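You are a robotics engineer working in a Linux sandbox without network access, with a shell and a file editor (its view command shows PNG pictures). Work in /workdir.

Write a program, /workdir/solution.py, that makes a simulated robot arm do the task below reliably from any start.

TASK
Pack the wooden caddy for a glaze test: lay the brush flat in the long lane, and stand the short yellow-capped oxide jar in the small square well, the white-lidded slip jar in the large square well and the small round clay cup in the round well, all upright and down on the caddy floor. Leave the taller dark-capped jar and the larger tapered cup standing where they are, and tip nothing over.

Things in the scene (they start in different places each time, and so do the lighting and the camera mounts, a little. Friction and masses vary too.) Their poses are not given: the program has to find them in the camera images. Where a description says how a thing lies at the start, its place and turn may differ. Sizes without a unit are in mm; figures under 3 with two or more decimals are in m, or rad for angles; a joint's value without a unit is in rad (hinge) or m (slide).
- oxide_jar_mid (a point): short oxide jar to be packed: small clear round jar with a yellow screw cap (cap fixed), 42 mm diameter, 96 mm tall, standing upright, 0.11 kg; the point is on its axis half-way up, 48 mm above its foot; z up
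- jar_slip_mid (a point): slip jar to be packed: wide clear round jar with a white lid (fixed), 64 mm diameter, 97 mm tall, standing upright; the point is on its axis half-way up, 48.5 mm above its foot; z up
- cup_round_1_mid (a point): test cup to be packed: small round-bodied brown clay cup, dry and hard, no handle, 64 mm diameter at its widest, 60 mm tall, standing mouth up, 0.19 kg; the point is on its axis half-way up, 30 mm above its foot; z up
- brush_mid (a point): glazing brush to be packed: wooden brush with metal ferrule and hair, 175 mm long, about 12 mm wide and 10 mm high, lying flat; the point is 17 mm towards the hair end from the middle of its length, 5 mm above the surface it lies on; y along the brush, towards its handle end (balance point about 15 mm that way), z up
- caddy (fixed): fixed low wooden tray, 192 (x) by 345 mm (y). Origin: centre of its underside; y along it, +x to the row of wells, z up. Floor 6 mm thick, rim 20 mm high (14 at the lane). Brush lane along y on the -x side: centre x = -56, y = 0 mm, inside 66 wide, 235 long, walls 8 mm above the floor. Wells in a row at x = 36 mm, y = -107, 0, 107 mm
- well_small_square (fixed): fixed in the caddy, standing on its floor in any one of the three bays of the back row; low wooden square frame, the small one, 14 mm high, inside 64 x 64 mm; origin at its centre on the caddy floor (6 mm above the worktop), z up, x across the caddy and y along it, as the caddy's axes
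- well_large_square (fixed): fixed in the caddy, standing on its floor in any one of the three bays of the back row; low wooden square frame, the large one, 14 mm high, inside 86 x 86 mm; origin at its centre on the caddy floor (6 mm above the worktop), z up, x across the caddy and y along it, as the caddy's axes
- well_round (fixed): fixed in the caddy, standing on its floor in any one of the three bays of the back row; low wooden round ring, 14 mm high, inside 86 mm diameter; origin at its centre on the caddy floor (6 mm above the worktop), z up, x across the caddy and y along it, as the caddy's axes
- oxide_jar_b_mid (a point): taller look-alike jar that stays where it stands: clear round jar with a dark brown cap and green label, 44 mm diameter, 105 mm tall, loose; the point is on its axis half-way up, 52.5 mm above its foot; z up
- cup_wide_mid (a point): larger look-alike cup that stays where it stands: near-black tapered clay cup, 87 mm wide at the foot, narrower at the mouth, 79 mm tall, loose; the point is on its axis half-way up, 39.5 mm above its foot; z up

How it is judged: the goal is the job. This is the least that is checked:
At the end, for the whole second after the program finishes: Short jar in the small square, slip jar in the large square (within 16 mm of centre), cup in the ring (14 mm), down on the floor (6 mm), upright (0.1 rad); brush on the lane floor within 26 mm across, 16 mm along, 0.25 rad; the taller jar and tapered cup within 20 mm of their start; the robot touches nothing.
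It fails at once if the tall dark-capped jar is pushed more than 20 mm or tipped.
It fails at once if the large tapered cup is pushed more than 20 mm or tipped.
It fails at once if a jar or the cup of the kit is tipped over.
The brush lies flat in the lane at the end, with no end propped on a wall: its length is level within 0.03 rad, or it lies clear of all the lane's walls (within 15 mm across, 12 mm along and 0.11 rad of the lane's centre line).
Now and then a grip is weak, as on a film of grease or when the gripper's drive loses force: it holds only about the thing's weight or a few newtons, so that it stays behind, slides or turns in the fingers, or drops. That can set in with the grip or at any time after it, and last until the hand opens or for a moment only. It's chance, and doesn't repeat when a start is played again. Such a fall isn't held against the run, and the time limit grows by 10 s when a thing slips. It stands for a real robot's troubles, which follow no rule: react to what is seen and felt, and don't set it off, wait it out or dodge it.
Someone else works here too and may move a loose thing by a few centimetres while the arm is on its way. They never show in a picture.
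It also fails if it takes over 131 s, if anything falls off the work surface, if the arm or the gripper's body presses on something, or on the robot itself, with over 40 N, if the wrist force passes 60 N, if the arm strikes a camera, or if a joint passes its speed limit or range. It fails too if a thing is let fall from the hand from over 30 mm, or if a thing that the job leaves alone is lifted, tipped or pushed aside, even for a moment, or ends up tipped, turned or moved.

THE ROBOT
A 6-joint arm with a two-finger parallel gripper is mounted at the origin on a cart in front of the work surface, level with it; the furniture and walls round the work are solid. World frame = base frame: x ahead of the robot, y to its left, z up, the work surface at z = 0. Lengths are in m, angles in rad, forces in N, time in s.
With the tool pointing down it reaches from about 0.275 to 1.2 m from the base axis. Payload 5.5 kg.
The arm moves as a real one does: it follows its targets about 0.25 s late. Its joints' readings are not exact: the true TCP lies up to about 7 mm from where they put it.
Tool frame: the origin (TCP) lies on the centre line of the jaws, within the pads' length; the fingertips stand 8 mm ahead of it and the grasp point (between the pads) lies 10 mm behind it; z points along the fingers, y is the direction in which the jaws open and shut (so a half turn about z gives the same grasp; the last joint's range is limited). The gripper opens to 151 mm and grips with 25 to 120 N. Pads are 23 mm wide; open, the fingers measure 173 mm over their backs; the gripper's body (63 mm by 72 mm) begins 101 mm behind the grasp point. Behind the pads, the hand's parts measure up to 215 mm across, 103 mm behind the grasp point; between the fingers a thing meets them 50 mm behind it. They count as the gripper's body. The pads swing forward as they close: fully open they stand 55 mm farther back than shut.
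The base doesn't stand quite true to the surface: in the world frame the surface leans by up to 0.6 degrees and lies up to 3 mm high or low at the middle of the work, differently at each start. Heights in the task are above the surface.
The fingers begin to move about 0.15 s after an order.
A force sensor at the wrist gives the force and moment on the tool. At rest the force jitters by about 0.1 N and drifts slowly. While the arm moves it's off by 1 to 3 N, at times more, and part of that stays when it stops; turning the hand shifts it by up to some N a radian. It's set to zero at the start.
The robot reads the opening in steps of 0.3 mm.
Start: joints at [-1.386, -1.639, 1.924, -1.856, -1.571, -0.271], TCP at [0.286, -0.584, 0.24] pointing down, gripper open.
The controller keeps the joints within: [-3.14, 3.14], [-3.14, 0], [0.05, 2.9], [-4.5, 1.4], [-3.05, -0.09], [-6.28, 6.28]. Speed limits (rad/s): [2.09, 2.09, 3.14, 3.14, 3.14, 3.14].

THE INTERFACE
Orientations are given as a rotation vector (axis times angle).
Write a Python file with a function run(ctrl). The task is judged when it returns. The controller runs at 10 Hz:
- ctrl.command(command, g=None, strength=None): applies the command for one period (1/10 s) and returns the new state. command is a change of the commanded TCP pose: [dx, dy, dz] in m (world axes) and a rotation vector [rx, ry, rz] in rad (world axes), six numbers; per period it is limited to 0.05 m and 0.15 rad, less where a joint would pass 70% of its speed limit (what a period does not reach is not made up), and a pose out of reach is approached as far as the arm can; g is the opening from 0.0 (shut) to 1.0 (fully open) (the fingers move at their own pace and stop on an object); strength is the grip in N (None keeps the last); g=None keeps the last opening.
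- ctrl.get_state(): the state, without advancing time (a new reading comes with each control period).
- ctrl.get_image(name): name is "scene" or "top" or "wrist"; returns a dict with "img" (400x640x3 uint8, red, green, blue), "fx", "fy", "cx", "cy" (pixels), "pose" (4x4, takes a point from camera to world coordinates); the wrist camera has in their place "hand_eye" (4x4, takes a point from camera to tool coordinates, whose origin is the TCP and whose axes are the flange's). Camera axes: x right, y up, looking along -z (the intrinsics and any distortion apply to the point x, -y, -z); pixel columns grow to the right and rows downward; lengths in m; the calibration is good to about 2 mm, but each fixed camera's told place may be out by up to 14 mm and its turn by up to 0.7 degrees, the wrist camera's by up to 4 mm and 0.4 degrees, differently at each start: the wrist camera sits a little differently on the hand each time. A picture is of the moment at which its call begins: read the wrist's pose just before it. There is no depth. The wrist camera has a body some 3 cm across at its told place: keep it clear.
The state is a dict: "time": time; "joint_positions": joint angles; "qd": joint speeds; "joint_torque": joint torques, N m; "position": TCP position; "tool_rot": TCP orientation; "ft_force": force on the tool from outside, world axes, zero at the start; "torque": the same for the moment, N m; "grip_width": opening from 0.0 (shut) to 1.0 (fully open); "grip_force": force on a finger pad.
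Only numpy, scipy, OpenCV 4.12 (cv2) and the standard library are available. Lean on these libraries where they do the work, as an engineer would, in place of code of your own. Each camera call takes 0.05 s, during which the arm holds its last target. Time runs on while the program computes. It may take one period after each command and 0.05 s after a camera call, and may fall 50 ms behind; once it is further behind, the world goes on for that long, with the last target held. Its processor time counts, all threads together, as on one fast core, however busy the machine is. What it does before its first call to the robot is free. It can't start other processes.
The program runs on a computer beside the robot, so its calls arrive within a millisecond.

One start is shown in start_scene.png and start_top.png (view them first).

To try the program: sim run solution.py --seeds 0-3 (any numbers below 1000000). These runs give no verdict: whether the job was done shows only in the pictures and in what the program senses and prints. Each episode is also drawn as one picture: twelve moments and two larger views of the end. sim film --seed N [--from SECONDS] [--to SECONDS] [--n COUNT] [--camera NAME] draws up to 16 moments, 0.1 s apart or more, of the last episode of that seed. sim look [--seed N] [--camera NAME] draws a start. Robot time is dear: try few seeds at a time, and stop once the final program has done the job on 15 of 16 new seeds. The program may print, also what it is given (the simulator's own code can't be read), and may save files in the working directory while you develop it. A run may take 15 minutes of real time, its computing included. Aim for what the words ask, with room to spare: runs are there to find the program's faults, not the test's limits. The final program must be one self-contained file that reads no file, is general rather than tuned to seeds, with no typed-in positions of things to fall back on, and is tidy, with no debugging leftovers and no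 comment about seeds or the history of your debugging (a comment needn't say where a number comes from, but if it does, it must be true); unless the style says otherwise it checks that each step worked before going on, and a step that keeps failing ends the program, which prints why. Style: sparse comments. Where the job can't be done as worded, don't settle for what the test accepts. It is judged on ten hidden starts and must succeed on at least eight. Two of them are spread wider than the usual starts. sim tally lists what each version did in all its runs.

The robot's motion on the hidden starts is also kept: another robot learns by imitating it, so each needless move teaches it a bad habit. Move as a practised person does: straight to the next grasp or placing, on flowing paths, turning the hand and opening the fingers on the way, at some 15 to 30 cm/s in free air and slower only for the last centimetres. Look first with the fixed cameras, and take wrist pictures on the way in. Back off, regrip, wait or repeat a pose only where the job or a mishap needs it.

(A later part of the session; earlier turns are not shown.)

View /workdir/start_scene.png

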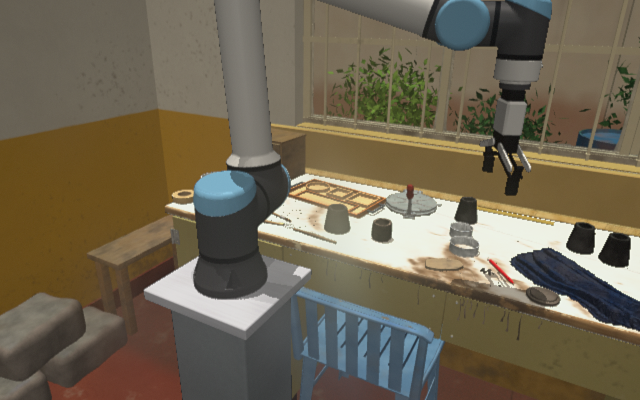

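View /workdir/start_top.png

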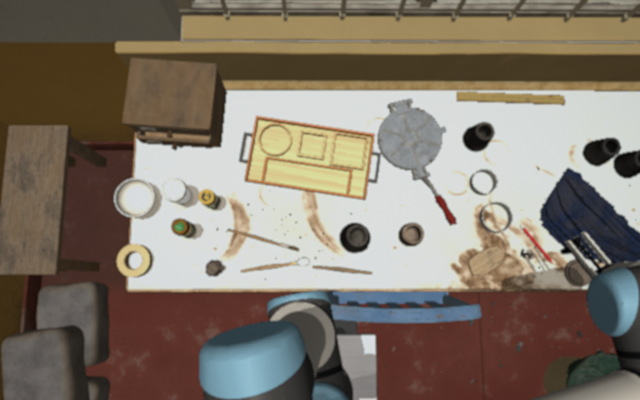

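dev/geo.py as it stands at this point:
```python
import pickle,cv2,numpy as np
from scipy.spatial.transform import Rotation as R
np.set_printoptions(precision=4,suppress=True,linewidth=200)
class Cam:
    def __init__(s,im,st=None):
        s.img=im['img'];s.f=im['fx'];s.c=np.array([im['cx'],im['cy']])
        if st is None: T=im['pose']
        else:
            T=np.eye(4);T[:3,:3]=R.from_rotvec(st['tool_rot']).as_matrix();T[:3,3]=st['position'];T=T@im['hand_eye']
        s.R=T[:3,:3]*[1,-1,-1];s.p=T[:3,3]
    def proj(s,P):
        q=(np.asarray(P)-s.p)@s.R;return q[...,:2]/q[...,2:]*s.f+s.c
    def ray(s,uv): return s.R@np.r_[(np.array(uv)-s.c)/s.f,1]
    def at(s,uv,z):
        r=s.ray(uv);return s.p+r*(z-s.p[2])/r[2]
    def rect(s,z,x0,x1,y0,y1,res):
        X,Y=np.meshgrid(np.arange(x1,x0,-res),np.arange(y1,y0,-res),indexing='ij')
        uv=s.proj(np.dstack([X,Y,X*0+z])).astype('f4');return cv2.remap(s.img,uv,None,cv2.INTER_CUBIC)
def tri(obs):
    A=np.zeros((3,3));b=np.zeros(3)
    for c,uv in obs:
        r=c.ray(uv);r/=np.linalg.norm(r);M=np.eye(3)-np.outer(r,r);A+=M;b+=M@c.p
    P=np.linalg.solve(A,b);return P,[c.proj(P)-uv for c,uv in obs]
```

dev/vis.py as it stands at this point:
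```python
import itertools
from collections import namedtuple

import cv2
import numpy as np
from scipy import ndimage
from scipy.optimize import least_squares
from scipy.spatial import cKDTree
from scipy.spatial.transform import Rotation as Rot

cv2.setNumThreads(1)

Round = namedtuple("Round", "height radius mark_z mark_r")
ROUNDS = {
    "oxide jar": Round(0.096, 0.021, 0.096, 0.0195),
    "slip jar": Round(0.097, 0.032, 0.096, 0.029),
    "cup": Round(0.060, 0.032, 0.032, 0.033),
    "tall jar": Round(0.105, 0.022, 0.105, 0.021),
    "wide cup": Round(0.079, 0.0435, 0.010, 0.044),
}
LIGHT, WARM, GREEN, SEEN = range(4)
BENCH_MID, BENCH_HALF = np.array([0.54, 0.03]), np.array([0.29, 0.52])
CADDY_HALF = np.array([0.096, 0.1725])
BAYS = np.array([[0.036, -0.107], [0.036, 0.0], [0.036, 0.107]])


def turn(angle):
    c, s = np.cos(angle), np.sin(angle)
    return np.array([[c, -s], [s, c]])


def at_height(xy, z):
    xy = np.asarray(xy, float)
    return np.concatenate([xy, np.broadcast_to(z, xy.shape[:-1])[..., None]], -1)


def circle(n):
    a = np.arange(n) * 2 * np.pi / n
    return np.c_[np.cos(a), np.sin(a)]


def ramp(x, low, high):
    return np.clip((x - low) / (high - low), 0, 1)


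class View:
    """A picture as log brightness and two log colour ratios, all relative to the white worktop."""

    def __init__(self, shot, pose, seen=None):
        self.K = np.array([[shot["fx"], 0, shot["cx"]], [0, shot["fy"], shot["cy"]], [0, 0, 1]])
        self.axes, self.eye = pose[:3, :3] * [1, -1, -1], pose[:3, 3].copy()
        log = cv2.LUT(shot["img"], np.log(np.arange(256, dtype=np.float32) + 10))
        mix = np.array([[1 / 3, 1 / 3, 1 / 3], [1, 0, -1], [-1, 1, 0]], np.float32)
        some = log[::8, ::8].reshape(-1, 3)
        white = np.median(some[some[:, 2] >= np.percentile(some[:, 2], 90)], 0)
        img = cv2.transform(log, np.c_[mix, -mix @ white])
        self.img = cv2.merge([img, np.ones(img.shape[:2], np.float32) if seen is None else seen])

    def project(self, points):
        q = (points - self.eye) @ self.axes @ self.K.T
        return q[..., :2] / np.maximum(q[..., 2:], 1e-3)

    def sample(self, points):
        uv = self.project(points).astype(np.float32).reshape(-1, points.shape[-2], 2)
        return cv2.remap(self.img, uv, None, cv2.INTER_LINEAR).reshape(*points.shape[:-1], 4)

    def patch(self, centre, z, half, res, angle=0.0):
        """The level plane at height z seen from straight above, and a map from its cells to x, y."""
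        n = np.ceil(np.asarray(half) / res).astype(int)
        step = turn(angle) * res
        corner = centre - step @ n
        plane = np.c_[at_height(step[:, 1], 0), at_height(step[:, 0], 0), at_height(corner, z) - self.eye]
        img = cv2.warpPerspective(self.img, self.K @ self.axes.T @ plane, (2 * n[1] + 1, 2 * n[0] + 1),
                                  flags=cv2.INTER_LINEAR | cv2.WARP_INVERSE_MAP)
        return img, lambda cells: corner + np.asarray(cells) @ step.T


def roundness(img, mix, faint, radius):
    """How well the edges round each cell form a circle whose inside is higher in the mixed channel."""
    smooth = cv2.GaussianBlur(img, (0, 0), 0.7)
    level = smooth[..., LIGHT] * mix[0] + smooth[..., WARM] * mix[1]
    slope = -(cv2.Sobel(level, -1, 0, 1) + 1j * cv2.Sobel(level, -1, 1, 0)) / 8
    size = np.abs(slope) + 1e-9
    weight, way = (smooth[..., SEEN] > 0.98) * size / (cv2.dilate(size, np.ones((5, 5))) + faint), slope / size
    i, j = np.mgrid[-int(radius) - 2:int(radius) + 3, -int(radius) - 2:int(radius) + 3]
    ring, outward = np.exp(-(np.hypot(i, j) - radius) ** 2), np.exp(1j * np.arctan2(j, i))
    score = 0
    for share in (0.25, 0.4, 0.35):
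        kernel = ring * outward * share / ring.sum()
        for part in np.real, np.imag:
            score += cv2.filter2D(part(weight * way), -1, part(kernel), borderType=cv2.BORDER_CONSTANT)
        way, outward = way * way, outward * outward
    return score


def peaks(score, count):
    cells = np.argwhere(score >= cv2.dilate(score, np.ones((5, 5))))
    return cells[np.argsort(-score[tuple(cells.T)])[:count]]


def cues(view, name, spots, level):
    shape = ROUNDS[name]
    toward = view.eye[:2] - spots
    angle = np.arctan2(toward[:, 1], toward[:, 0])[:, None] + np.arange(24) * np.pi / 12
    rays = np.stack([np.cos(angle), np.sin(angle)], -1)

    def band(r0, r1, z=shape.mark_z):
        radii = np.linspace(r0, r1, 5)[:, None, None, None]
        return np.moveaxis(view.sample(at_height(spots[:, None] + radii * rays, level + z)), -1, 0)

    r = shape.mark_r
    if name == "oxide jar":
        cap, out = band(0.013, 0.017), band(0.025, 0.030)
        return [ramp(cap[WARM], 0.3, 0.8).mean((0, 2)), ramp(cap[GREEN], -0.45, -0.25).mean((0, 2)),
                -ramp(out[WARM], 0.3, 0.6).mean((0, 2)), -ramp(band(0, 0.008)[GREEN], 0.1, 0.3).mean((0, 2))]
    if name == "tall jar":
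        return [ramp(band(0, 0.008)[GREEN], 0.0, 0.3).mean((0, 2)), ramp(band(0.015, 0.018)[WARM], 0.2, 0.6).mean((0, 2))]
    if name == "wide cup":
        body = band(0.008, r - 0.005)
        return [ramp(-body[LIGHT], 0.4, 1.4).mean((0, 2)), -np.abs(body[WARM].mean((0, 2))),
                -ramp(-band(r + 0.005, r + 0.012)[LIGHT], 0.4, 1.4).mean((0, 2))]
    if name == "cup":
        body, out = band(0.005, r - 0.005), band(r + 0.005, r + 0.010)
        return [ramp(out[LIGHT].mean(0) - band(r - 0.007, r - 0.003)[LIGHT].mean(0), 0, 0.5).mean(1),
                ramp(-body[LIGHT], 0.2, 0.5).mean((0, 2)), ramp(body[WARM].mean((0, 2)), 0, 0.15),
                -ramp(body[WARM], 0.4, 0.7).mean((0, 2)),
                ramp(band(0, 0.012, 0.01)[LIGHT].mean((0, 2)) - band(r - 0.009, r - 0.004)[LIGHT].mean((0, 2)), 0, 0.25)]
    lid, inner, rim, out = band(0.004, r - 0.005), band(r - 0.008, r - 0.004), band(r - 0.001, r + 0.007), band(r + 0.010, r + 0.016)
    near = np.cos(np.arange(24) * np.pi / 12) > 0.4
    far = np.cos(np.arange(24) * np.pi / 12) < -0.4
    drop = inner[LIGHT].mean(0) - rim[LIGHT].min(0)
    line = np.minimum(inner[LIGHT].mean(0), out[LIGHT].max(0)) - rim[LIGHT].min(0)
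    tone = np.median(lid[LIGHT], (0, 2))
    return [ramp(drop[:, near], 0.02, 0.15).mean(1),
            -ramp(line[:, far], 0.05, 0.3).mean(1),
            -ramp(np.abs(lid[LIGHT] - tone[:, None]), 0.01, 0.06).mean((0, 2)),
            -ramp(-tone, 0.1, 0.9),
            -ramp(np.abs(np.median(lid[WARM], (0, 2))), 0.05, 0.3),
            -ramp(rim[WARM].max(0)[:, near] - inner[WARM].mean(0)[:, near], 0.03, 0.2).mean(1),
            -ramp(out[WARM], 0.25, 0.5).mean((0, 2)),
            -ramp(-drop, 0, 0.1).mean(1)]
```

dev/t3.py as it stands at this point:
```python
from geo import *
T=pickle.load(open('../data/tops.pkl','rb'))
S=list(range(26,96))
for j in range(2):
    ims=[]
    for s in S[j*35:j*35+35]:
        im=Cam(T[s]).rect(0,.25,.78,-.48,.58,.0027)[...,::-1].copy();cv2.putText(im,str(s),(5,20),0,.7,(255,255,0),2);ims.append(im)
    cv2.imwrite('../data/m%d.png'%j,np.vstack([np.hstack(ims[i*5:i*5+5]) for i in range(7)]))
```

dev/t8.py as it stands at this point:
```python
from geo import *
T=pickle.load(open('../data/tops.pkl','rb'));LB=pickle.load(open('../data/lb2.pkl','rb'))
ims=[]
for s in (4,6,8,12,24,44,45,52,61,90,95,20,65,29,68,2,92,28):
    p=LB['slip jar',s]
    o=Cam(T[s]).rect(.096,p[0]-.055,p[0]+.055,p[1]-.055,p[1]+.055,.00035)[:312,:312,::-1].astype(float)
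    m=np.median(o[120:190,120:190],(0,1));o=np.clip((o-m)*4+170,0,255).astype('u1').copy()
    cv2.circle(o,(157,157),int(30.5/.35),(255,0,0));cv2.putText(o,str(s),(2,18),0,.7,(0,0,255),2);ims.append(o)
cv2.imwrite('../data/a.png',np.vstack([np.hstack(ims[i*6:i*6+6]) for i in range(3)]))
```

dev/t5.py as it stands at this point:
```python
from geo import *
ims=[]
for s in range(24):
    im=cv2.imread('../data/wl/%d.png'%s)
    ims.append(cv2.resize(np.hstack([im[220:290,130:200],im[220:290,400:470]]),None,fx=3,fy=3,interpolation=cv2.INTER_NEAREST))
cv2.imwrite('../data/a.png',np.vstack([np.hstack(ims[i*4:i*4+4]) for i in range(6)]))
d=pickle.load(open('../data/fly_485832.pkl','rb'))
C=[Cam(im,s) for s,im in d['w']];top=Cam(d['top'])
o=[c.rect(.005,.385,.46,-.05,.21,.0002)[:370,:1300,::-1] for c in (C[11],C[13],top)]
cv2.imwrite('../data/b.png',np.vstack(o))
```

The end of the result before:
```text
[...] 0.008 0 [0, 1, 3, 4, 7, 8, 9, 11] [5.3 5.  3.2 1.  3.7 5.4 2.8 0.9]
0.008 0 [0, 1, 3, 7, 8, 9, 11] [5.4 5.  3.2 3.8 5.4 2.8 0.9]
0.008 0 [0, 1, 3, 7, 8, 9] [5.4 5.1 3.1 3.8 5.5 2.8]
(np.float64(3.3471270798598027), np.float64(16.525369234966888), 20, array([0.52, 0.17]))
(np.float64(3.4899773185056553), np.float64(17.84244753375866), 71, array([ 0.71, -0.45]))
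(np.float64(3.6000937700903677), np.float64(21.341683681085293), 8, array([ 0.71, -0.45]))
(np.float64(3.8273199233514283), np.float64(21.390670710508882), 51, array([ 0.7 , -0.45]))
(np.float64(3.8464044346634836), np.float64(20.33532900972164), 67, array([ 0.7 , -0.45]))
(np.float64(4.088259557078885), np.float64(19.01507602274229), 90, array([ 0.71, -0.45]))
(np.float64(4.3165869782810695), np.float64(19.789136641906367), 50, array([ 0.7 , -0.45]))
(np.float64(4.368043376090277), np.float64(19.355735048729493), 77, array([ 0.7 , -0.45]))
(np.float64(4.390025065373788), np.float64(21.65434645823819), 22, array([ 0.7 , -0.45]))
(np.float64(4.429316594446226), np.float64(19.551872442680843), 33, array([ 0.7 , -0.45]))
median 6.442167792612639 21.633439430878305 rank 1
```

```bash
cd /workdir/dev; python3 - <<'E'
s=open('vis.py').read()
s=s[:s.index('def cues')]
s=s.replace('"height radius mark_z mark_r"','"height radius mark_z mark_r mix faint"')
s=s.replace('0.096, 0.0195)','0.096, 0.0195, (0, 1), 0.03)').replace('0.096, 0.029)','0.096, 0.029, (1, 0), 0.006)').replace('0.032, 0.033)','0.032, 0.033, (-1, 0), 0.03)').replace('0.105, 0.021)','0.105, 0.021, (-1, 1), 0.03)').replace('0.010, 0.044)','0.010, 0.044, (-1, 0), 0.03)')
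s+='''def likeness(view, name, spots, level):
    """Colour and shading cues, added to the roundness, that tell the named thing from other circles."""
    r, z = ROUNDS[name].mark_r, ROUNDS[name].mark_z
    toward = view.eye[:2] - spots
    angle = np.arctan2(toward[:, 1:], toward[:, :1]) + np.arange(24) * np.pi / 12
    rays = np.stack([np.cos(angle), np.sin(angle)], -1)
    near, far = circle(24)[:, 0] > 0.4, circle(24)[:, 0] < -0.4

    def band(r0, r1, channel, height=z):
        radii = np.linspace(r0, r1, 5)[:, None, None, None]
        return view.sample(at_height(spots[:, None] + radii * rays, level + height))[..., channel]

    def share(x, low, high, side=slice(None)):
        x = ramp(x, low, high)[..., side].mean(-1)
        return x.mean(0) if x.ndim == 2 else x

    if name == "oxide jar":
        return (share(band(0.013, 0.017, WARM), 0.3, 0.8) - share(-band(0.013, 0.017, GREEN), 0.25, 0.45)
                - share(band(0.025, 0.030, WARM), 0.3, 0.6) * 0.5 - share(band(0, 0.008, GREEN), 0.1, 0.3))
    if name == "tall jar":
        return share(band(0, 0.008, GREEN), 0, 0.3) + share(band(0.015, 0.018, WARM), 0.2, 0.6) - 1
    if name == "wide cup":
        return (share(-band(0.008, r - 0.005, LIGHT), 0.4, 1.4) - share(-band(r + 0.005, r + 0.012, LIGHT), 0.4, 1.4)
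                - np.abs(band(0.008, r - 0.005, WARM).mean((0, 2))))
    edge = band(r - 0.004, r + 0.004, LIGHT)
    if name == "cup":
        rim = band(0.015, 0.031, LIGHT, ROUNDS[name].height)
        step = band(r + 0.005, r + 0.010, LIGHT).mean(0) - band(r - 0.007, r - 0.003, LIGHT).mean(0)
        return (share(step, 0, 0.5) + share(edge[3] - edge[1], 0, 0.15) + 0.7 * share(rim[2] - rim[4], 0, 0.15, near)
                + 0.6 * ramp(band(0.005, r - 0.005, WARM).mean((0, 2)), 0, 0.15) - 0.5 * share(-edge[0], 1.6, 2.2) - 2)
    rim, around = band(r - 0.001, r + 0.007, LIGHT).min(0), band(r + 0.009, r + 0.025, LIGHT)
    foot = band(0.025, 0.036, LIGHT, 0.003)
    stain = band(r - 0.001, r + 0.007, WARM).max(0) - band(r - 0.008, r - 0.004, WARM).mean(0)
    return (0.6 * share(edge[1] - edge[3], 0, 0.1, near) + 0.6 * share(foot[4] - foot[:3].min(0), 0, 0.1, near)
            - 0.5 * share(np.minimum(edge[0], around[:3].max(0)) - rim, 0.05, 0.3, far)
            - 1.2 * share(np.ptp(around, axis=0), 0.03, 0.2, ~near) - 1.3 * share(edge[0] - rim, 0.5, 0.9)
            - 1.1 * ramp(-np.median(band(0.004, r - 0.005, LIGHT), (0, 2)), 0.1, 0.9)
            - 0.8 * share(stain, 0.03, 0.2, near) - 0.5 * share(band(r + 0.010, r + 0.016, WARM), 0.25, 0.5))


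def survey_round(view, name, level=0.0):
    """Places on the bench where the named thing may stand, the likeliest first."""
    shape, res = ROUNDS[name], 0.002
    img, to_xy = view.patch(BENCH_MID, level + shape.mark_z, BENCH_HALF, res)
    score = roundness(img, shape.mix, shape.faint, shape.mark_r / res)
    cells = peaks(score, 40)
    spots = to_xy(cells)
    total = score[tuple(cells.T)] + likeness(view, name, spots, level)
    return spots[np.argsort(-total)], -np.sort(-total)


def find_brush(view, centre, half, angles, res, level):
    """The best match to handle, ferrule and hair: score, middle, and the turn of the handle from world y."""
    best = (-np.inf, None, None)
    side, reach = round(0.009 / res), np.array([0.012, 0.12])

    def along(img, y0, y1):
        n = round((y1 - y0) / res) | 1
        return np.roll(cv2.blur(img, (n, 1)), -round((y0 + y1) / 2 / res), 1)

    def ridge(img):
        return img - np.maximum(np.roll(img, side, 0), np.roll(img, -side, 0))

    for angle in angles:
        img, to_xy = view.patch(centre, level + 0.005, np.abs(turn(angle)).T @ half + reach, res, angle)
        light, warm, _, seen = cv2.split(cv2.GaussianBlur(img, (0, 0), 0.0015 / res))
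        seen = (cv2.erode(seen, np.ones((2 * side + 1, 1))) > 0.98).astype(np.float32)
        wood, dark = ridge(warm - 0.6 * light), ridge(-light)
        wood = (0.8 * ramp(wood, 0, 0.3) + 0.2 * ramp(wood, 0.3, 1.2)) * seen
        handle = along(wood, -0.049, 0.101) / np.maximum(along(seen, -0.049, 0.101), 0.6)
        ferrule = along(warm, -0.073, -0.049)
        score = (handle + 0.3 * along(ramp(dark, 0, 0.5) * seen, -0.101, -0.073)
                 + 0.25 * ramp(along(warm, -0.049, -0.025) - ferrule, 0, 0.7) * along(seen, -0.073, -0.025)
                 + 0.15 * ramp(along(warm - light, -0.097, -0.073) - along(warm - light, -0.073, -0.049), 0, 1.5)
                 - 0.2 * along(wood, 0.103, 0.118) - 0.2 * along(ramp(dark, 0, 0.5) * seen, -0.118, -0.105))
        m = np.ceil(reach / res).astype(int)
        score = score[m[0]:-m[0], m[1]:-m[1]]
        cell = np.unravel_index(score.argmax(), score.shape)
        if score[cell] > best[0]:
            best = (score[cell], to_xy(cell + m), angle)
    return best


def fit_edges(view, points, normals, level_of, reach, weight):
    """Distance along each normal to the sharpest fall of the given channel, and which were seen clearly."""
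    steps = np.linspace(-reach, reach, 21)
    line = view.sample(points[:, None] + steps[:, None] * at_height(normals, 0)[:, None])
    fall = -ndimage.gaussian_filter1d(level_of(line), 1.2, order=1, mode="nearest")
    top = np.clip(fall - 0.7 * fall.max(1, keepdims=True), 0, None) * (np.abs(np.arange(21) - fall.argmax(1)[:, None]) < 4)
    good = (line[..., SEEN].min(1) > 0.98) & (fall.max(1) > weight)
    return top @ steps / (top.sum(1) + 1e-9), good


class Caddy:
    """The caddy's pose, the height of the worktop under it, and which well is in which bay."""

    def __init__(self, view):
        res, best = 0.004, -np.inf
        size = np.round(2 * CADDY_HALF / res).astype(int)[::-1] | 1
        for angle in np.radians(np.arange(-45, 46, 3)):
            img, to_xy = view.patch(BENCH_MID, 0.014, (0.35, 0.5), res, angle)
            wood = ramp(img[..., WARM], 0.12, 0.3) * ramp(img[..., LIGHT], -1.3, -1.0)
            score = cv2.blur(wood, tuple(size)) - 0.65 * cv2.blur(wood, tuple(size + 10))
            if score.max() > best:
                best, self.angle = score.max(), angle
                self.xy = to_xy(np.unravel_index(score.argmax(), score.shape))
        self.level, self.votes = 0.0, np.zeros((3, 3))
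        self.found = best > 0.3 and self.refine(view, (0.016, 0.010, 0.008), free_level=False)

    def to_world(self, xy):
        return self.xy + np.asarray(xy) @ turn(self.angle).T

    def refine(self, view, reaches, free_level=True):
        along = np.linspace(-0.95, 0.95, 24)[:, None]
        sides = np.array([[1, 0], [-1, 0], [0, 1], [0, -1]])
        outline = np.vstack([(n + along * n[::-1]) * CADDY_HALF for n in sides])
        facing = np.repeat(sides, len(along), 0)
        pose = np.r_[self.xy, self.angle, self.level]
        for reach in reaches:
            arm, normals = outline @ turn(pose[2]).T, facing @ turn(pose[2]).T
            sight = pose[:2] + arm - view.eye[:2]
            # The outline is the rim's top where a side faces away from the camera, otherwise its foot.
            z = pose[3] + np.where(facing[:, 0] < 0, 0.014, 0.020) * ((sight * normals).sum(1) > 0)
            miss, good = fit_edges(view, at_height(pose[:2] + arm, z), normals, lambda c: c[..., WARM], reach, 0.03)
            slopes = np.c_[normals, arm[:, 0] * normals[:, 1] - arm[:, 1] * normals[:, 0],
                           (sight * normals).sum(1) / (view.eye[2] - z) * free_level]
            step, weight = np.zeros(4), good * 1.0
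            for _ in range(5):
                step = np.linalg.solve((slopes.T * weight) @ slopes + np.diag([0.05, 0.05, 1e-3, 0.05]),
                                       (slopes.T * weight) @ miss)
                weight = good / (1 + ((miss - slopes @ step) / (reach / 6)) ** 2)
            pose += step
        agree = (good & (np.abs(miss - slopes @ step) < reach / 4)).reshape(4, -1).sum(1)
        self.dbg = agree, pose
        if agree[:2].min() < 4 or agree[2:].max() < 8:
            return False
        self.xy, self.angle, self.level = pose[:2], pose[2], pose[3]
        return True

    def vote(self, view, weight):
        """Adds the evidence for a small square, a large square and a ring in each bay."""
        t = np.linspace(-0.9, 0.9, 8)[:, None]
        square = np.vstack([n + t * n[::-1] for n in circle(4)]), np.repeat(circle(4), 8, 0)
        for k, ((unit, normals), half) in enumerate([(square, 0.032), (square, 0.043), ((circle(32),) * 2, 0.043)]):
            across = np.linspace(-0.004, 0.009, 9)[:, None, None]
            line = view.sample(at_height(self.to_world(BAYS[:, None, None] + unit * half + across * normals), self.level + 0.018))
            change = np.abs(np.diff(line[..., LIGHT], axis=1)).sum(1) + np.abs(np.diff(line[..., WARM], axis=1)).sum(1)
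            seen = line[..., SEEN].min((1, 2)) > 0.98
            self.votes[k] += weight * seen * ramp(change, 0.05, 0.3).mean(1)

    def bays(self):
        return max(itertools.permutations(range(3)), key=lambda p: self.votes[range(3), p].sum())
'''
open('vis.py','w').write(s)
E
cat > t10.py <<'E'
from geo import pickle,Cam
from vis import *
import time
T=pickle.load(open('../data/tops.pkl','rb'));LB=pickle.load(open('../data/lb2.pkl','rb'))
ims=[];tt=np.zeros(3);M={n:[] for n in ROUNDS};vm=[];bs=[]
for s in range(96):
    v=View(T[s],T[s]['pose']);t0=time.process_time()
    c=Caddy(v);c.vote(v,1);t1=time.process_time()
    sc=sorted(c.votes[range(3),p].sum() for p in itertools.permutations(range(3)));vm.append((round(sc[-1]-sc[-2],2),s))
    b=find_brush(v,np.array([.42,.05]),np.array([.14,.25]),np.radians(np.arange(-90,90,3)),.0025,0);t2=time.process_time();bs.append((round(float(b[0]),2),s))
    for n in ROUNDS:
        P,S=survey_round(v,n);d=np.linalg.norm(P-LB[n,s],axis=1);M[n].append((round(float(S[d<.013].max()-S[d>.02].max()),2) if d.min()<.013 else -9,round(float(S[0]),2),s))
    tt+=t1-t0,t2-t1,time.process_time()-t2
    res=.0022;o=Cam(T[s]).rect(.01,.28,.78,-.2,.32,res)[...,::-1].copy()
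    px=lambda p:tuple(np.round([(.32-p[1])/res,(.78-p[0])/res]).astype(int))
    for q in CADDY_HALF*[[1,1],[1,-1],[-1,1],[-1,-1]]: cv2.circle(o,px(c.to_world(q)),2,(255,0,0),-1)
    for k,l in zip(c.bays(),'slo'): cv2.putText(o,l,px(c.to_world(BAYS[k])),0,.6,(255,0,0),2)
    u=turn(b[2])[:,1];cv2.circle(o,px(b[1]+u*.101),3,(255,0,0),1);cv2.circle(o,px(b[1]-u*.101),3,(0,0,255),1)
    cv2.putText(o,'%d %s'%(s,c.found),(2,14),0,.5,(0,0,255));ims.append(o)
print(tt/96);print(sorted(vm)[:12]);print(sorted(bs)[:12],np.median(bs,0))
for n in M:print(n,sorted(M[n])[:8],min(m[1] for m in M[n]))
for j in range(2):cv2.imwrite('../data/m%d.png'%j,np.vstack([np.hstack(ims[j*48+i*8:j*48+i*8+8]) for i in range(6)]))
E
python3 t10.py
```

View /workdir/data/m0.png

View /workdir/data/m1.png

```text
[0.0289 0.1881 0.2575]
[(np.float64(0.04), 74), (np.float64(0.06), 44), (np.float64(0.06), 59), (np.float64(0.06), 64), (np.float64(0.08), 61), (np.float64(0.08), 67), (np.float64(0.09), 62), (np.float64(0.1), 20), (np.float64(0.1), 33), (np.float64(0.1), 65), (np.float64(0.1), 77), (np.float64(0.11), 60)]
[(0.83, 79), (0.94, 71), (0.99, 16), (0.99, 86), (1.0, 41), (1.0, 90), (1.01, 15), (1.01, 59), (1.02, 10), (1.02, 35), (1.04, 19), (1.04, 40)] [ 1.13 47.5 ]
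oxide jar [(0.33, 1.13, 46), (0.44, 1.13, 70), (0.59, 0.92, 79), (0.62, 0.98, 86), (0.63, 1.32, 47), (0.63, 1.43, 57), (0.64, 1.07, 90), (0.65, 0.97, 58)] 0.92
slip jar [(-0.49, 0.4, 90), (-0.02, 0.17, 65), (0.01, 0.26, 20), (0.04, 0.54, 68), (0.1, 0.24, 18), (0.16, 0.21, 29), (0.19, 0.54, 88), (0.24, 0.7, 50)] 0.17
cup [(0.61, 0.96, 20), (0.7, 1.79, 8), (0.72, 1.78, 51), (0.79, 1.3, 71), (0.8, 1.41, 90), (0.84, 1.69, 67), (0.84, 1.85, 22), (0.86, 1.86, 5)] 0.96
tall jar [(0.41, 0.9, 35), (0.52, 0.92, 17), (0.54, 1.0, 83), (0.58, 1.09, 21), (0.6, 1.1, 93), (0.64, 1.09, 69), (0.65, 0.8, 79), (0.66, 1.06, 81)] 0.8
wide cup [(-0.05, 1.18, 10), (-0.03, 1.23, 72), (-0.02, 1.12, 21), (0.03, 1.11, 46), (0.04, 1.13, 81), (0.04, 1.21, 69), (0.05, 1.17, 82), (0.06, 1.18, 80)] 1.0
```

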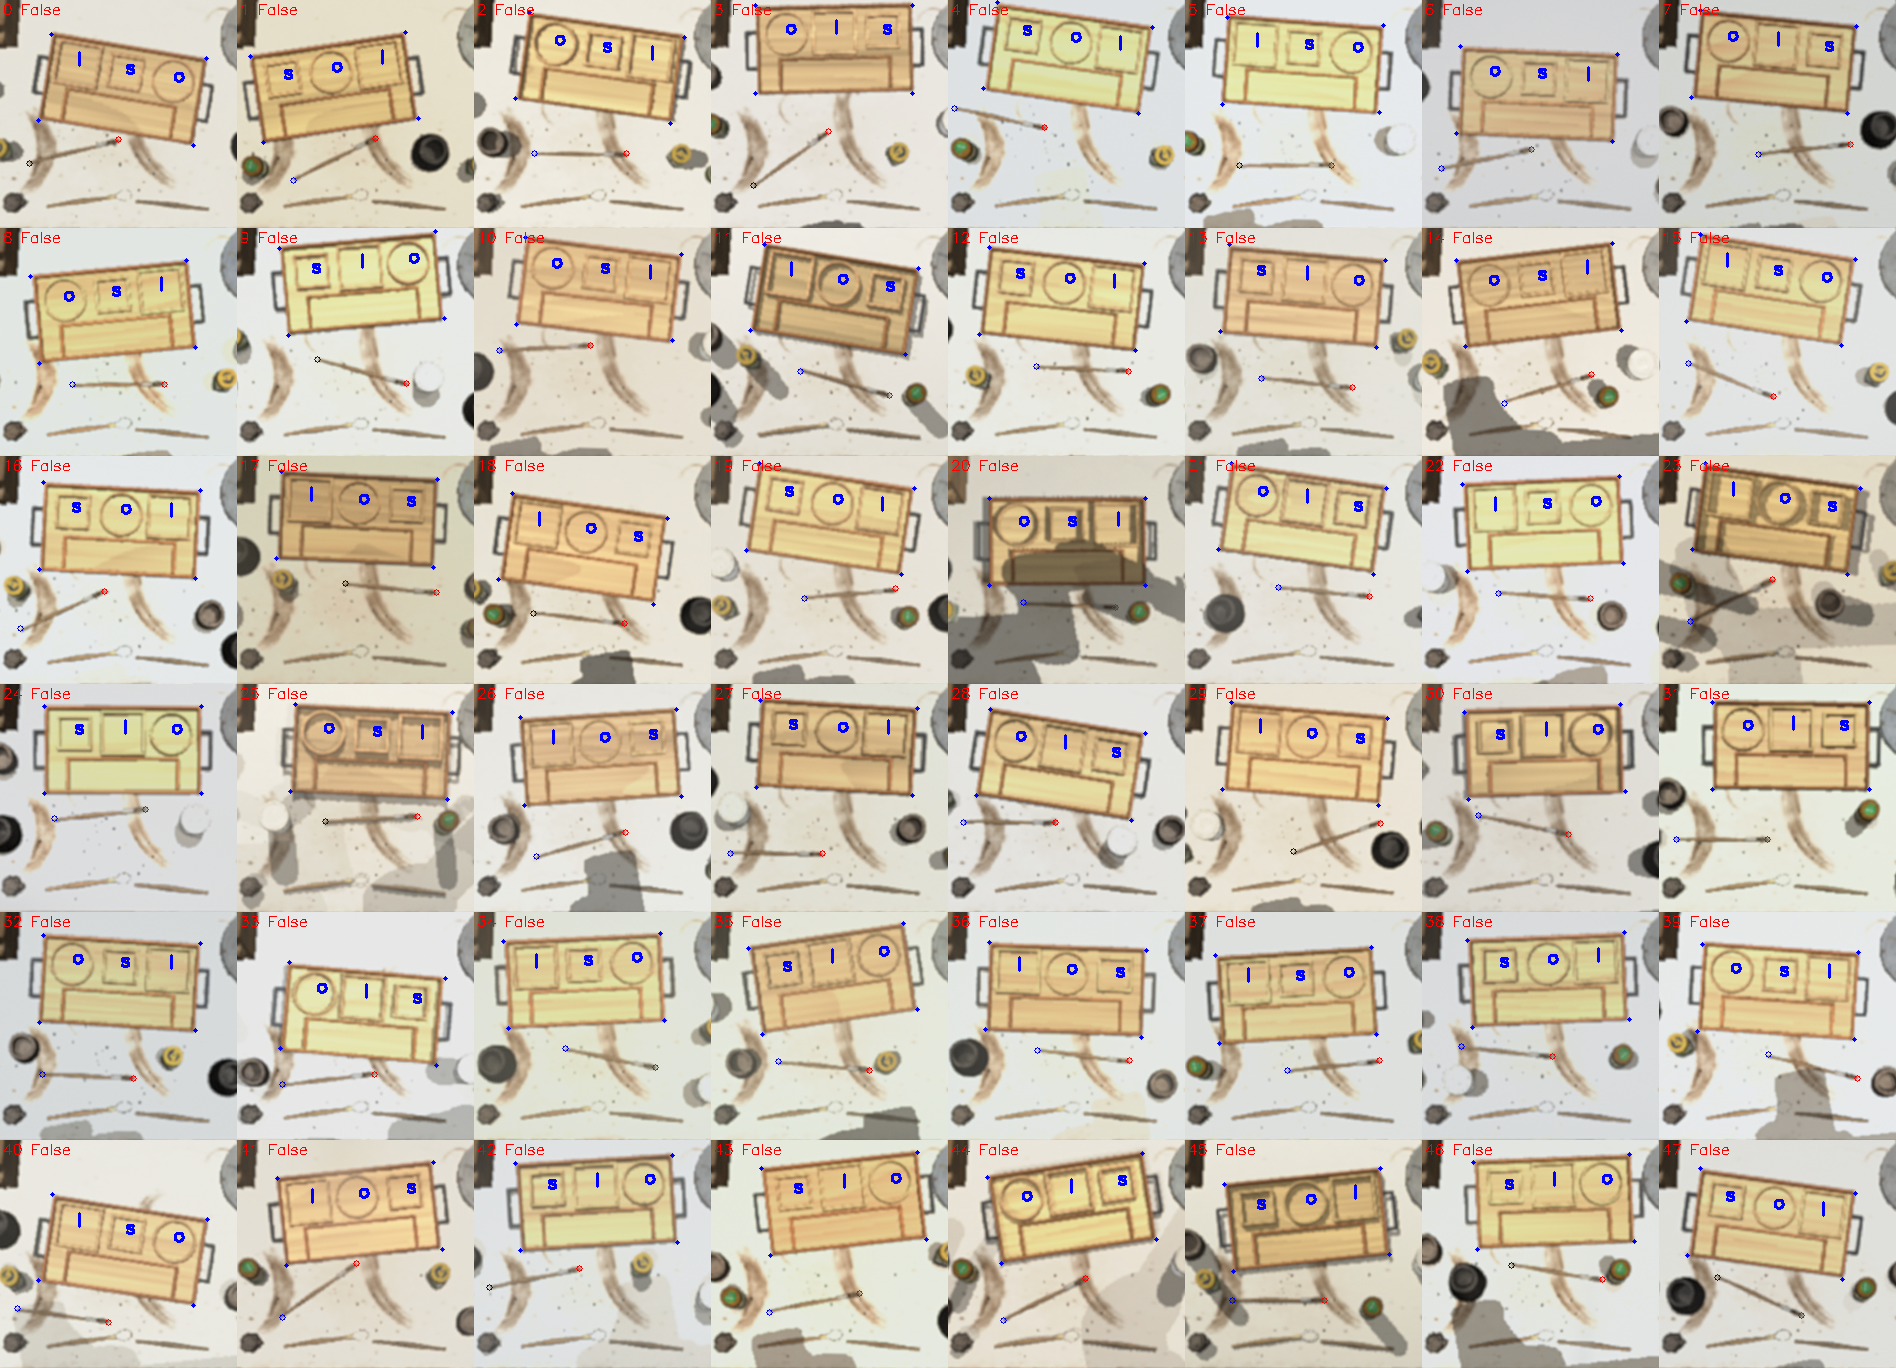

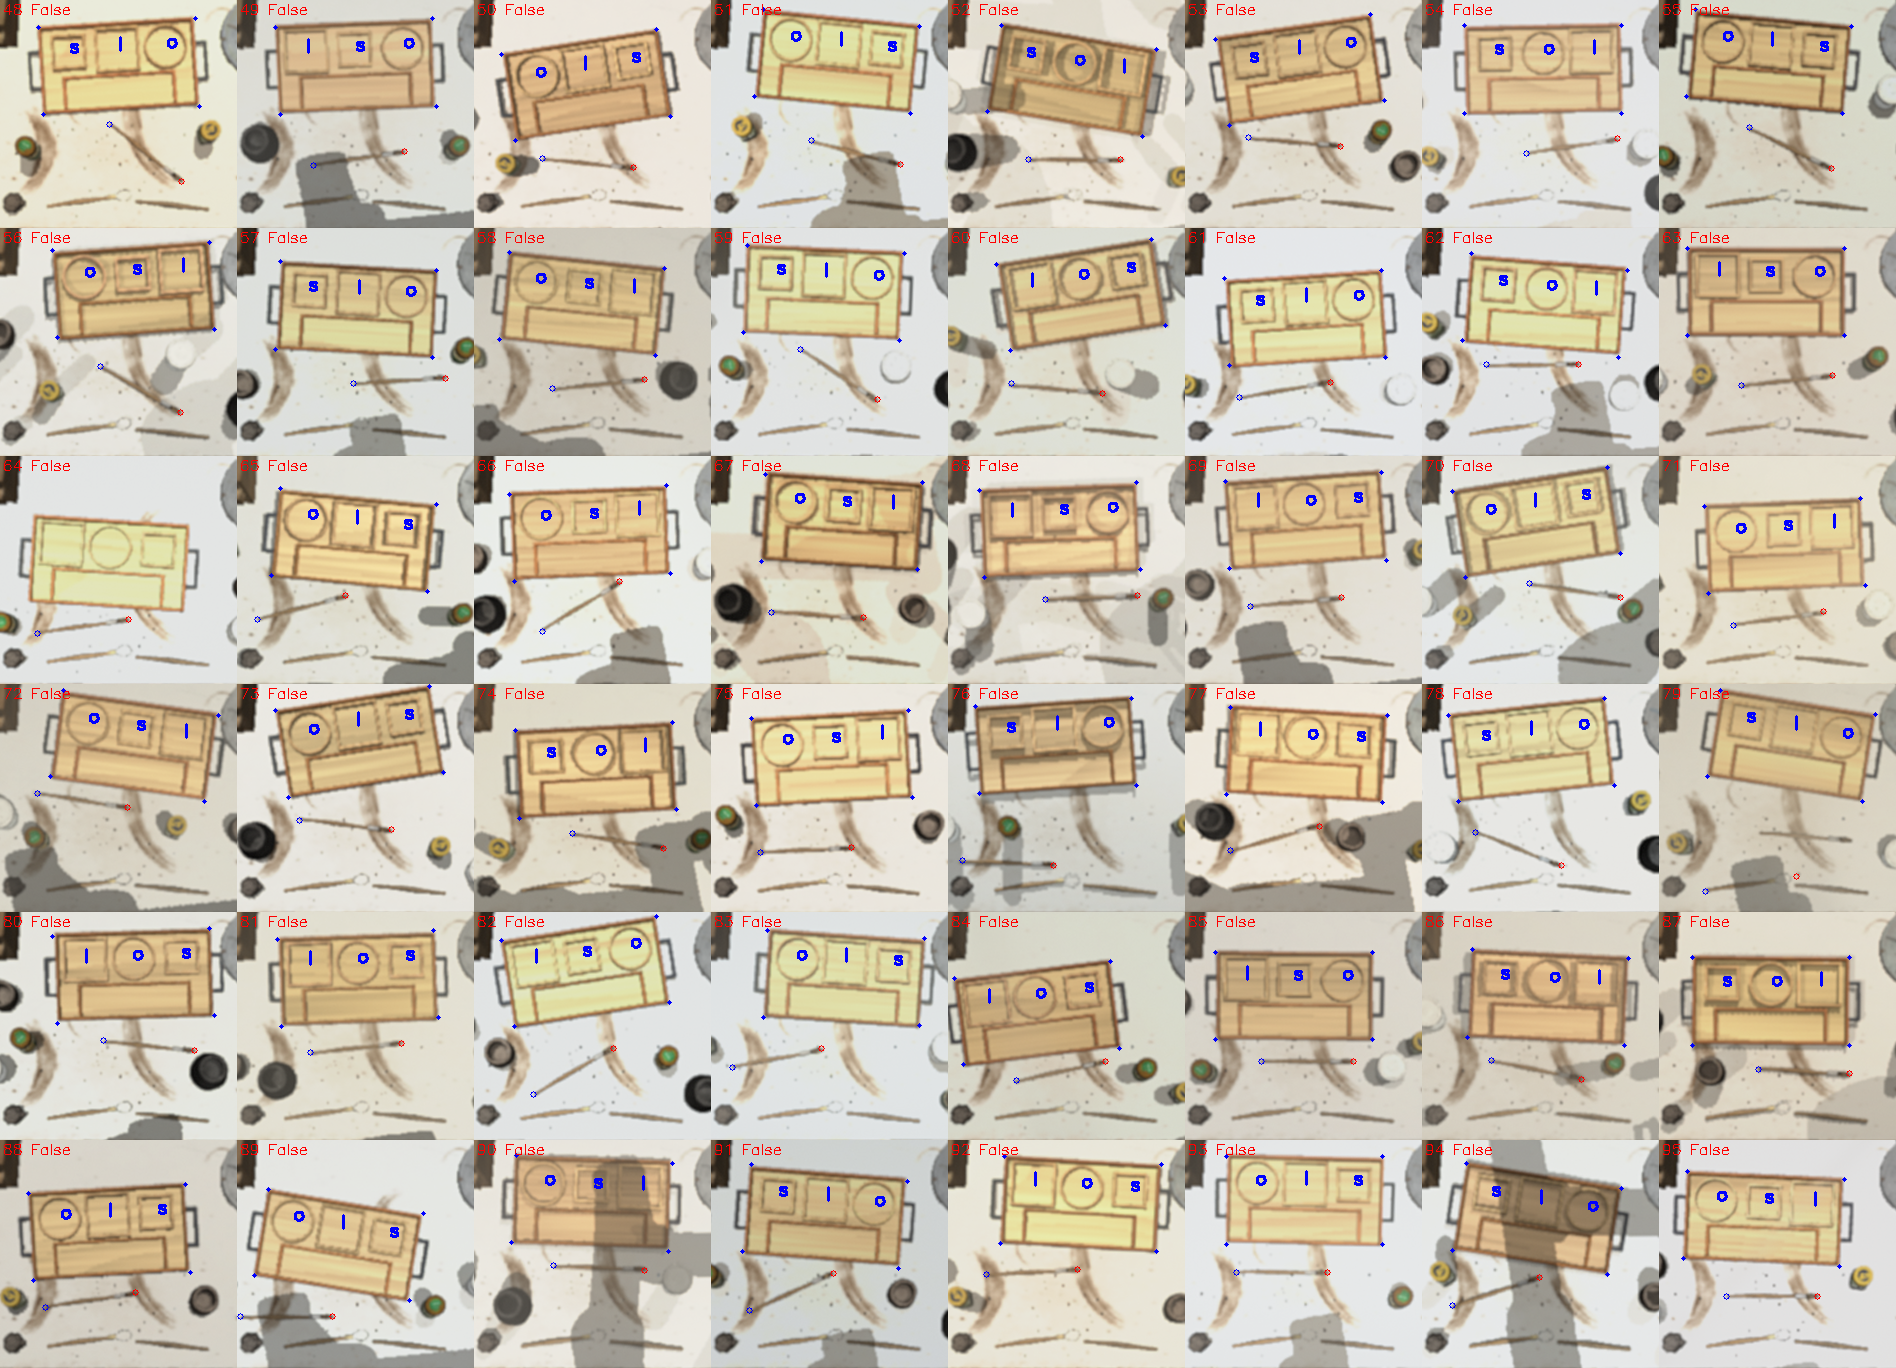

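```bash
cd /workdir/dev; cat > t11.py <<'E'
from geo import pickle,Cam
from vis import *
T=pickle.load(open('../data/tops.pkl','rb'))
for s in (0,64,79,94,22,71):
    v=View(T[s],T[s]['pose']);c=Caddy(v);print(s,c.xy,getattr(c,'dbg',None))
    print(v.sample(at_height(np.array([[.55,0.05],[.8,.1],[.4,-.3],[.72,.4],[.6,0.05]]),.0)).round(2))
E
python3 t11.py
```

```text
0 [0.5839 0.0514] (array([0, 0, 1, 2]), array([ 0.585 ,  0.0508, -0.1673,  0.    ]))
[[-0.2   0.37 -0.12  1.  ]
 [-0.   -0.    0.    1.  ]
 [-0.02  0.01 -0.    1.  ]
 [-1.05  0.36 -0.16  1.  ]
 [-0.2   0.38 -0.13  1.  ]]
64 [0.8474 0.4876] (array([1, 3, 0, 0]), array([ 0.8354,  0.4895, -0.1769,  0.    ]))
[[-0.21  0.37 -0.06  1.  ]
 [ 0.    0.   -0.    1.  ]
 [ 0.    0.   -0.    1.  ]
 [-1.28  0.4  -0.17  1.  ]
 [-0.1   0.31 -0.01  1.  ]]
79 [0.6452 0.0295] (array([24,  0,  2,  2]), array([ 0.6442,  0.0295, -0.1644,  0.    ]))
[[-0.17  0.09 -0.04  1.  ]
 [-0.03  0.01 -0.01  1.  ]
 [ 0.    0.01 -0.01  1.  ]
 [-0.91  0.25 -0.11  1.  ]
 [-0.11  0.29 -0.08  1.  ]]
94 [0.6068 0.068 ] (array([4, 0, 3, 3]), array([ 0.608 ,  0.0671, -0.1573,  0.    ]))
[[-0.62  0.4  -0.17  1.  ]
 [-0.35  0.04 -0.01  1.  ]
 [ 0.   -0.    0.    1.  ]
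 [-1.01  0.38 -0.16  1.  ]
 [-0.82  0.44 -0.17  1.  ]]
22 [0.6308 0.0548] (array([0, 0, 3, 2]), array([0.6325, 0.0532, 0.0478, 0.    ]))
[[-0.12  0.34 -0.01  1.  ]
 [-0.   -0.    0.    1.  ]
 [-0.    0.    0.    1.  ]
 [-1.28  0.42 -0.17  1.  ]
 [-0.11  0.31 -0.    1.  ]]
71 [0.5833 0.0443] (array([ 4,  3,  2, 11]), array([0.5845, 0.0448, 0.0376, 0.    ]))
[[-0.18  0.34 -0.12  1.  ]
 [-0.    0.    0.    1.  ]
 [-0.02  0.02 -0.    1.  ]
 [-0.89  0.28 -0.11  1.  ]
 [-0.12  0.3  -0.08  1.  ]]
```

```bash
cd /workdir/dev; python3 - <<'E'
s=open('vis.py').read()
s=s.replace('''            wood = ramp(img[..., WARM], 0.12, 0.3) * ramp(img[..., LIGHT], -1.3, -1.0)
            score = cv2.blur(wood, tuple(size)) - 0.65 * cv2.blur(wood, tuple(size + 10))''','''            wood = ramp(img[..., WARM], 0.08, 0.22)
            score = cv2.blur(wood, tuple(size)) - 0.9 * cv2.blur(wood, tuple(size + 14))''').replace('best > 0.3','best > 0.15')
s=s.replace("self.dbg = agree, pose","self.dbg = agree, pose, np.median(miss.reshape(4,-1),1)*1000")
open('vis.py','w').write(s)
E
cat >> t11.py <<'E'
from geo import R
d=pickle.load(open('../data/fly_485832.pkl','rb'))
c=Caddy(View(d['top'],d['top']['pose']))
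for s,im in d['w'][8:]:
    P=np.eye(4);P[:3,:3]=R.from_rotvec(s['tool_rot']).as_matrix();P[:3,3]=s['position']
    v=View(im,P@im['hand_eye'],(im['img'].max(2)>35).astype('f4'));print(c.refine(v,(.02,.012,.008)),s['position'],c.dbg)
E
python3 t11.py | grep -v '^ \[\|^\[\['
```

```text
0 [0.5839 0.0514] (array([0, 0, 1, 2]), array([ 0.585 ,  0.0508, -0.1673,  0.    ]), array([-3.1981, -3.2331, -3.5328, -3.0016]))
64 [0.5467 0.0817] (array([2, 4, 4, 3]), array([ 0.5443,  0.0812, -0.0653,  0.    ]), array([-2.434 , -2.4374, -2.6699, -2.6213]))
79 [0.6452 0.0295] (array([24,  0,  2,  2]), array([ 0.6442,  0.0295, -0.1644,  0.    ]), array([-2.303 , -4.1003, -3.0675, -2.9981]))
94 [0.6068 0.068 ] (array([4, 0, 3, 3]), array([ 0.608 ,  0.0671, -0.1573,  0.    ]), array([-2.824 , -2.9275, -3.2462, -3.2366]))
22 [0.6308 0.0548] (array([0, 0, 3, 2]), array([0.6325, 0.0532, 0.0478, 0.    ]), array([-3.018 , -3.0089, -2.4559, -3.3083]))
71 [0.5833 0.0443] (array([ 4,  3,  2, 11]), array([0.5845, 0.0448, 0.0376, 0.    ]), array([-2.7285, -2.5119, -2.5677, -2.7473]))
True [ 0.4281 -0.1009  0.1803] (array([24, 14,  5, 23]), array([ 0.5782,  0.0737, -0.1482,  0.0057]), array([ 0.0064,  0.1677, -0.2478, -0.0024]))
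True [0.4248 0.0117 0.1689] (array([24, 11, 11, 24]), array([ 0.577 ,  0.0716, -0.1478,  0.0081]), array([-0.1054, -0.7221, -0.4136,  0.0071]))
True [0.4209 0.0874 0.1613] (array([22, 16, 15,  0]), array([ 0.5774,  0.0711, -0.1488,  0.0078]), array([ 0.1077, -0.0077, -0.2975,  0.    ]))
True [0.42   0.0996 0.16  ] (array([21, 17, 18,  0]), array([ 0.5771,  0.0704, -0.1483,  0.0083]), array([ 0.0298,  0.0084, -0.0007,  0.    ]))
True [0.42   0.0997 0.16  ] (array([21, 17, 18,  0]), array([ 0.5772,  0.0705, -0.1485,  0.0083]), array([ 0.    ,  0.0954, -0.1691,  0.    ]))
True [0.4215 0.1167 0.16  ] (array([20, 17, 10,  0]), array([ 0.5774,  0.0717, -0.1503,  0.008 ]), array([-0.0765,  0.0722, -0.0429,  0.    ]))
True [0.4289 0.202  0.1604] (array([14, 16, 20,  0]), array([ 0.5768,  0.0713, -0.1482,  0.0083]), array([ 0.   ,  0.   , -0.098,  0.   ]))
True [0.4368 0.3127 0.1606] (array([ 6,  8, 24,  0]), array([ 0.5761,  0.0715, -0.1488,  0.0084]), array([ 0.    ,  0.    , -0.0852,  0.    ]))
False [0.4398 0.3737 0.1601] (array([ 2,  4, 24,  0]), array([ 0.5756,  0.0709, -0.1493,  0.0085]), array([ 0.    ,  0.    , -0.0992,  0.    ]))
False [0.44   0.3796 0.16  ] (array([ 1,  4, 24,  0]), array([ 0.5754,  0.0706, -0.1492,  0.0089]), array([0.    , 0.    , 0.0314, 0.    ]))
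False [0.4468 0.3688 0.16  ] (array([ 2,  4, 24,  0]), array([ 0.5759,  0.0702, -0.1494,  0.0085]), array([ 0.    ,  0.    , -0.1407,  0.    ]))
True [0.4845 0.3075 0.16  ] (array([ 6,  9, 24,  0]), array([ 0.5764,  0.0696, -0.1491,  0.0079]), array([ 0.    ,  0.    , -0.0621,  0.    ]))
True [0.5411 0.2142 0.16  ] (array([13, 15, 21,  0]), array([ 0.5767,  0.0699, -0.147 ,  0.0068]), array([ 0.    ,  0.    , -0.0681,  0.    ]))
False [0.5929 0.1269 0.1601] (array([19, 21,  3,  0]), array([ 0.5765,  0.0705, -0.1485,  0.0058]), array([-0.0231, -0.0068,  0.8208,  0.    ]))
False [0.6176 0.0843 0.16  ] (array([17, 24,  6,  0]), array([ 0.5762,  0.0727, -0.1483,  0.0056]), array([ 0.0929, -0.0018, -0.7658,  0.    ]))
False [0.6198 0.0803 0.16  ] (array([18, 24,  7,  2]), array([ 0.5762,  0.0722, -0.1483,  0.006 ]), array([ 0.0387, -0.1   , -0.6289,  0.    ]))
True [0.62 0.08 0.16] (array([17, 24,  9,  3]), array([ 0.5763,  0.0727, -0.1483,  0.0063]), array([ 0.0878,  0.0003, -0.1105,  0.    ]))
True [0.62 0.08 0.16] (array([16, 17, 11,  3]), array([ 0.5762,  0.0727, -0.1473,  0.0065]), array([-0.1117,  0.051 , -0.0362,  0.    ]))
True [0.62 0.08 0.16] (array([23, 17, 13,  3]), array([ 0.5762,  0.0727, -0.1471,  0.0065]), array([ 0.0625, -0.0268, -0.1808,  0.    ]))
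True [0.62 0.08 0.16] (array([23, 16, 16,  3]), array([ 0.5761,  0.0725, -0.1468,  0.0065]), array([ 0.1211,  0.099 , -0.4165,  0.    ]))
True [0.62 0.08 0.16] (array([23, 23, 19,  3]), array([ 0.5762,  0.0727, -0.1477,  0.0063]), array([ 0.1128, -0.0011, -0.2885,  0.    ]))
```

```bash
cd /workdir/dev; cat > t12.py <<'E'
from geo import *
d=pickle.load(open('../data/fly_485832.pkl','rb'));im=d['w'][0][1];c=Cam({**im,'pose':im['hand_eye']})
print(c.proj([[.0115,-.0755,-.047],[.0115,.0755,-.047],[-.0115,-.0755,-.047],[-.0115,.0755,-.047],[-.0115,-.0755,-.08],[-.0115,.0755,-.08]]))
def tip(img,uv,sg):
    red=cv2.GaussianBlur(img[...,0].astype('f4'),(0,0),1)
    gu,gv=cv2.Sobel(red,-1,1,0),cv2.Sobel(red,-1,0,1)
    t=np.linspace(0,1,12)[:,None]
    top=uv+[sg*3,0]+t*[sg*11,0];inner=uv+[0,3]+t*[-sg*3.5,24]+[-sg*.4,0]
    o=np.arange(-10,10.1,.25);G=np.dstack(np.meshgrid(o,o)).reshape(-1,1,2)
    S=-cv2.remap(gv,(G+top).astype('f4'),None,1).sum(1)-sg*cv2.remap(gu,(G+inner).astype('f4'),None,1).sum(1)
    return uv+G[S.argmax(),0]
A=[]
for s in range(40):
    img=cv2.imread('../data/wl/%d.png'%s)[...,::-1]
    A.append(np.r_[tip(img,np.array([171,235]),-1),tip(img,np.array([423,235]),1)])
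A=np.array(A);print(A[:20]);print(A.mean(0),A.std(0),(A.max(0)+A.min(0))/2,(A[:,2]-A[:,0]).std(),(A[:,3]-A[:,1]).std())
m=A.mean(0)
for uv in (m[:2],m[2:]):
    r=c.ray(uv);print(c.p+r*(.0115-c.p[0])/r[0], c.p+r*(-.047-c.p[2])/r[2])
E
python3 t12.py
```

```text
[[171.0957 232.5821]
 [418.5722 232.4718]
 [177.1816 265.1303]
 [414.5065 265.0549]
 [150.4797 298.8003]
 [432.5163 298.748 ]]
[[175.5  238.   424.5  237.  ]
 [170.   237.   418.25 236.  ]
 [176.75 237.   423.   238.  ]
 [173.   234.   423.5  234.  ]
 [176.75 231.   421.25 230.  ]
 [176.5  227.   423.75 228.  ]
 [174.25 236.   426.   235.  ]
 [172.25 235.   421.5  234.  ]
 [172.25 235.   421.   236.  ]
 [176.5  233.   426.   233.  ]
 [172.   236.   417.   235.  ]
 [178.75 237.   424.   237.  ]
 [171.5  233.   423.25 233.  ]
 [177.   234.   427.   234.  ]
 [175.75 236.   424.   236.  ]
 [166.5  234.   417.75 234.  ]
 [172.5  237.   422.5  238.  ]
 [171.25 230.   423.75 231.  ]
 [174.   238.   424.75 239.  ]
 [171.25 233.   419.   235.  ]]
[174.1562 233.95   422.5875 234.    ] [2.8678 3.1934 2.6958 3.0659] [173.125 232.5   422.625 233.   ] 2.2220398145622866 0.9205976319760985
[ 0.0115 -0.0728 -0.0489] [ 0.0106 -0.0738 -0.047 ]
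[ 0.0115  0.0773 -0.0491] [ 0.0105  0.0781 -0.047 ]
```

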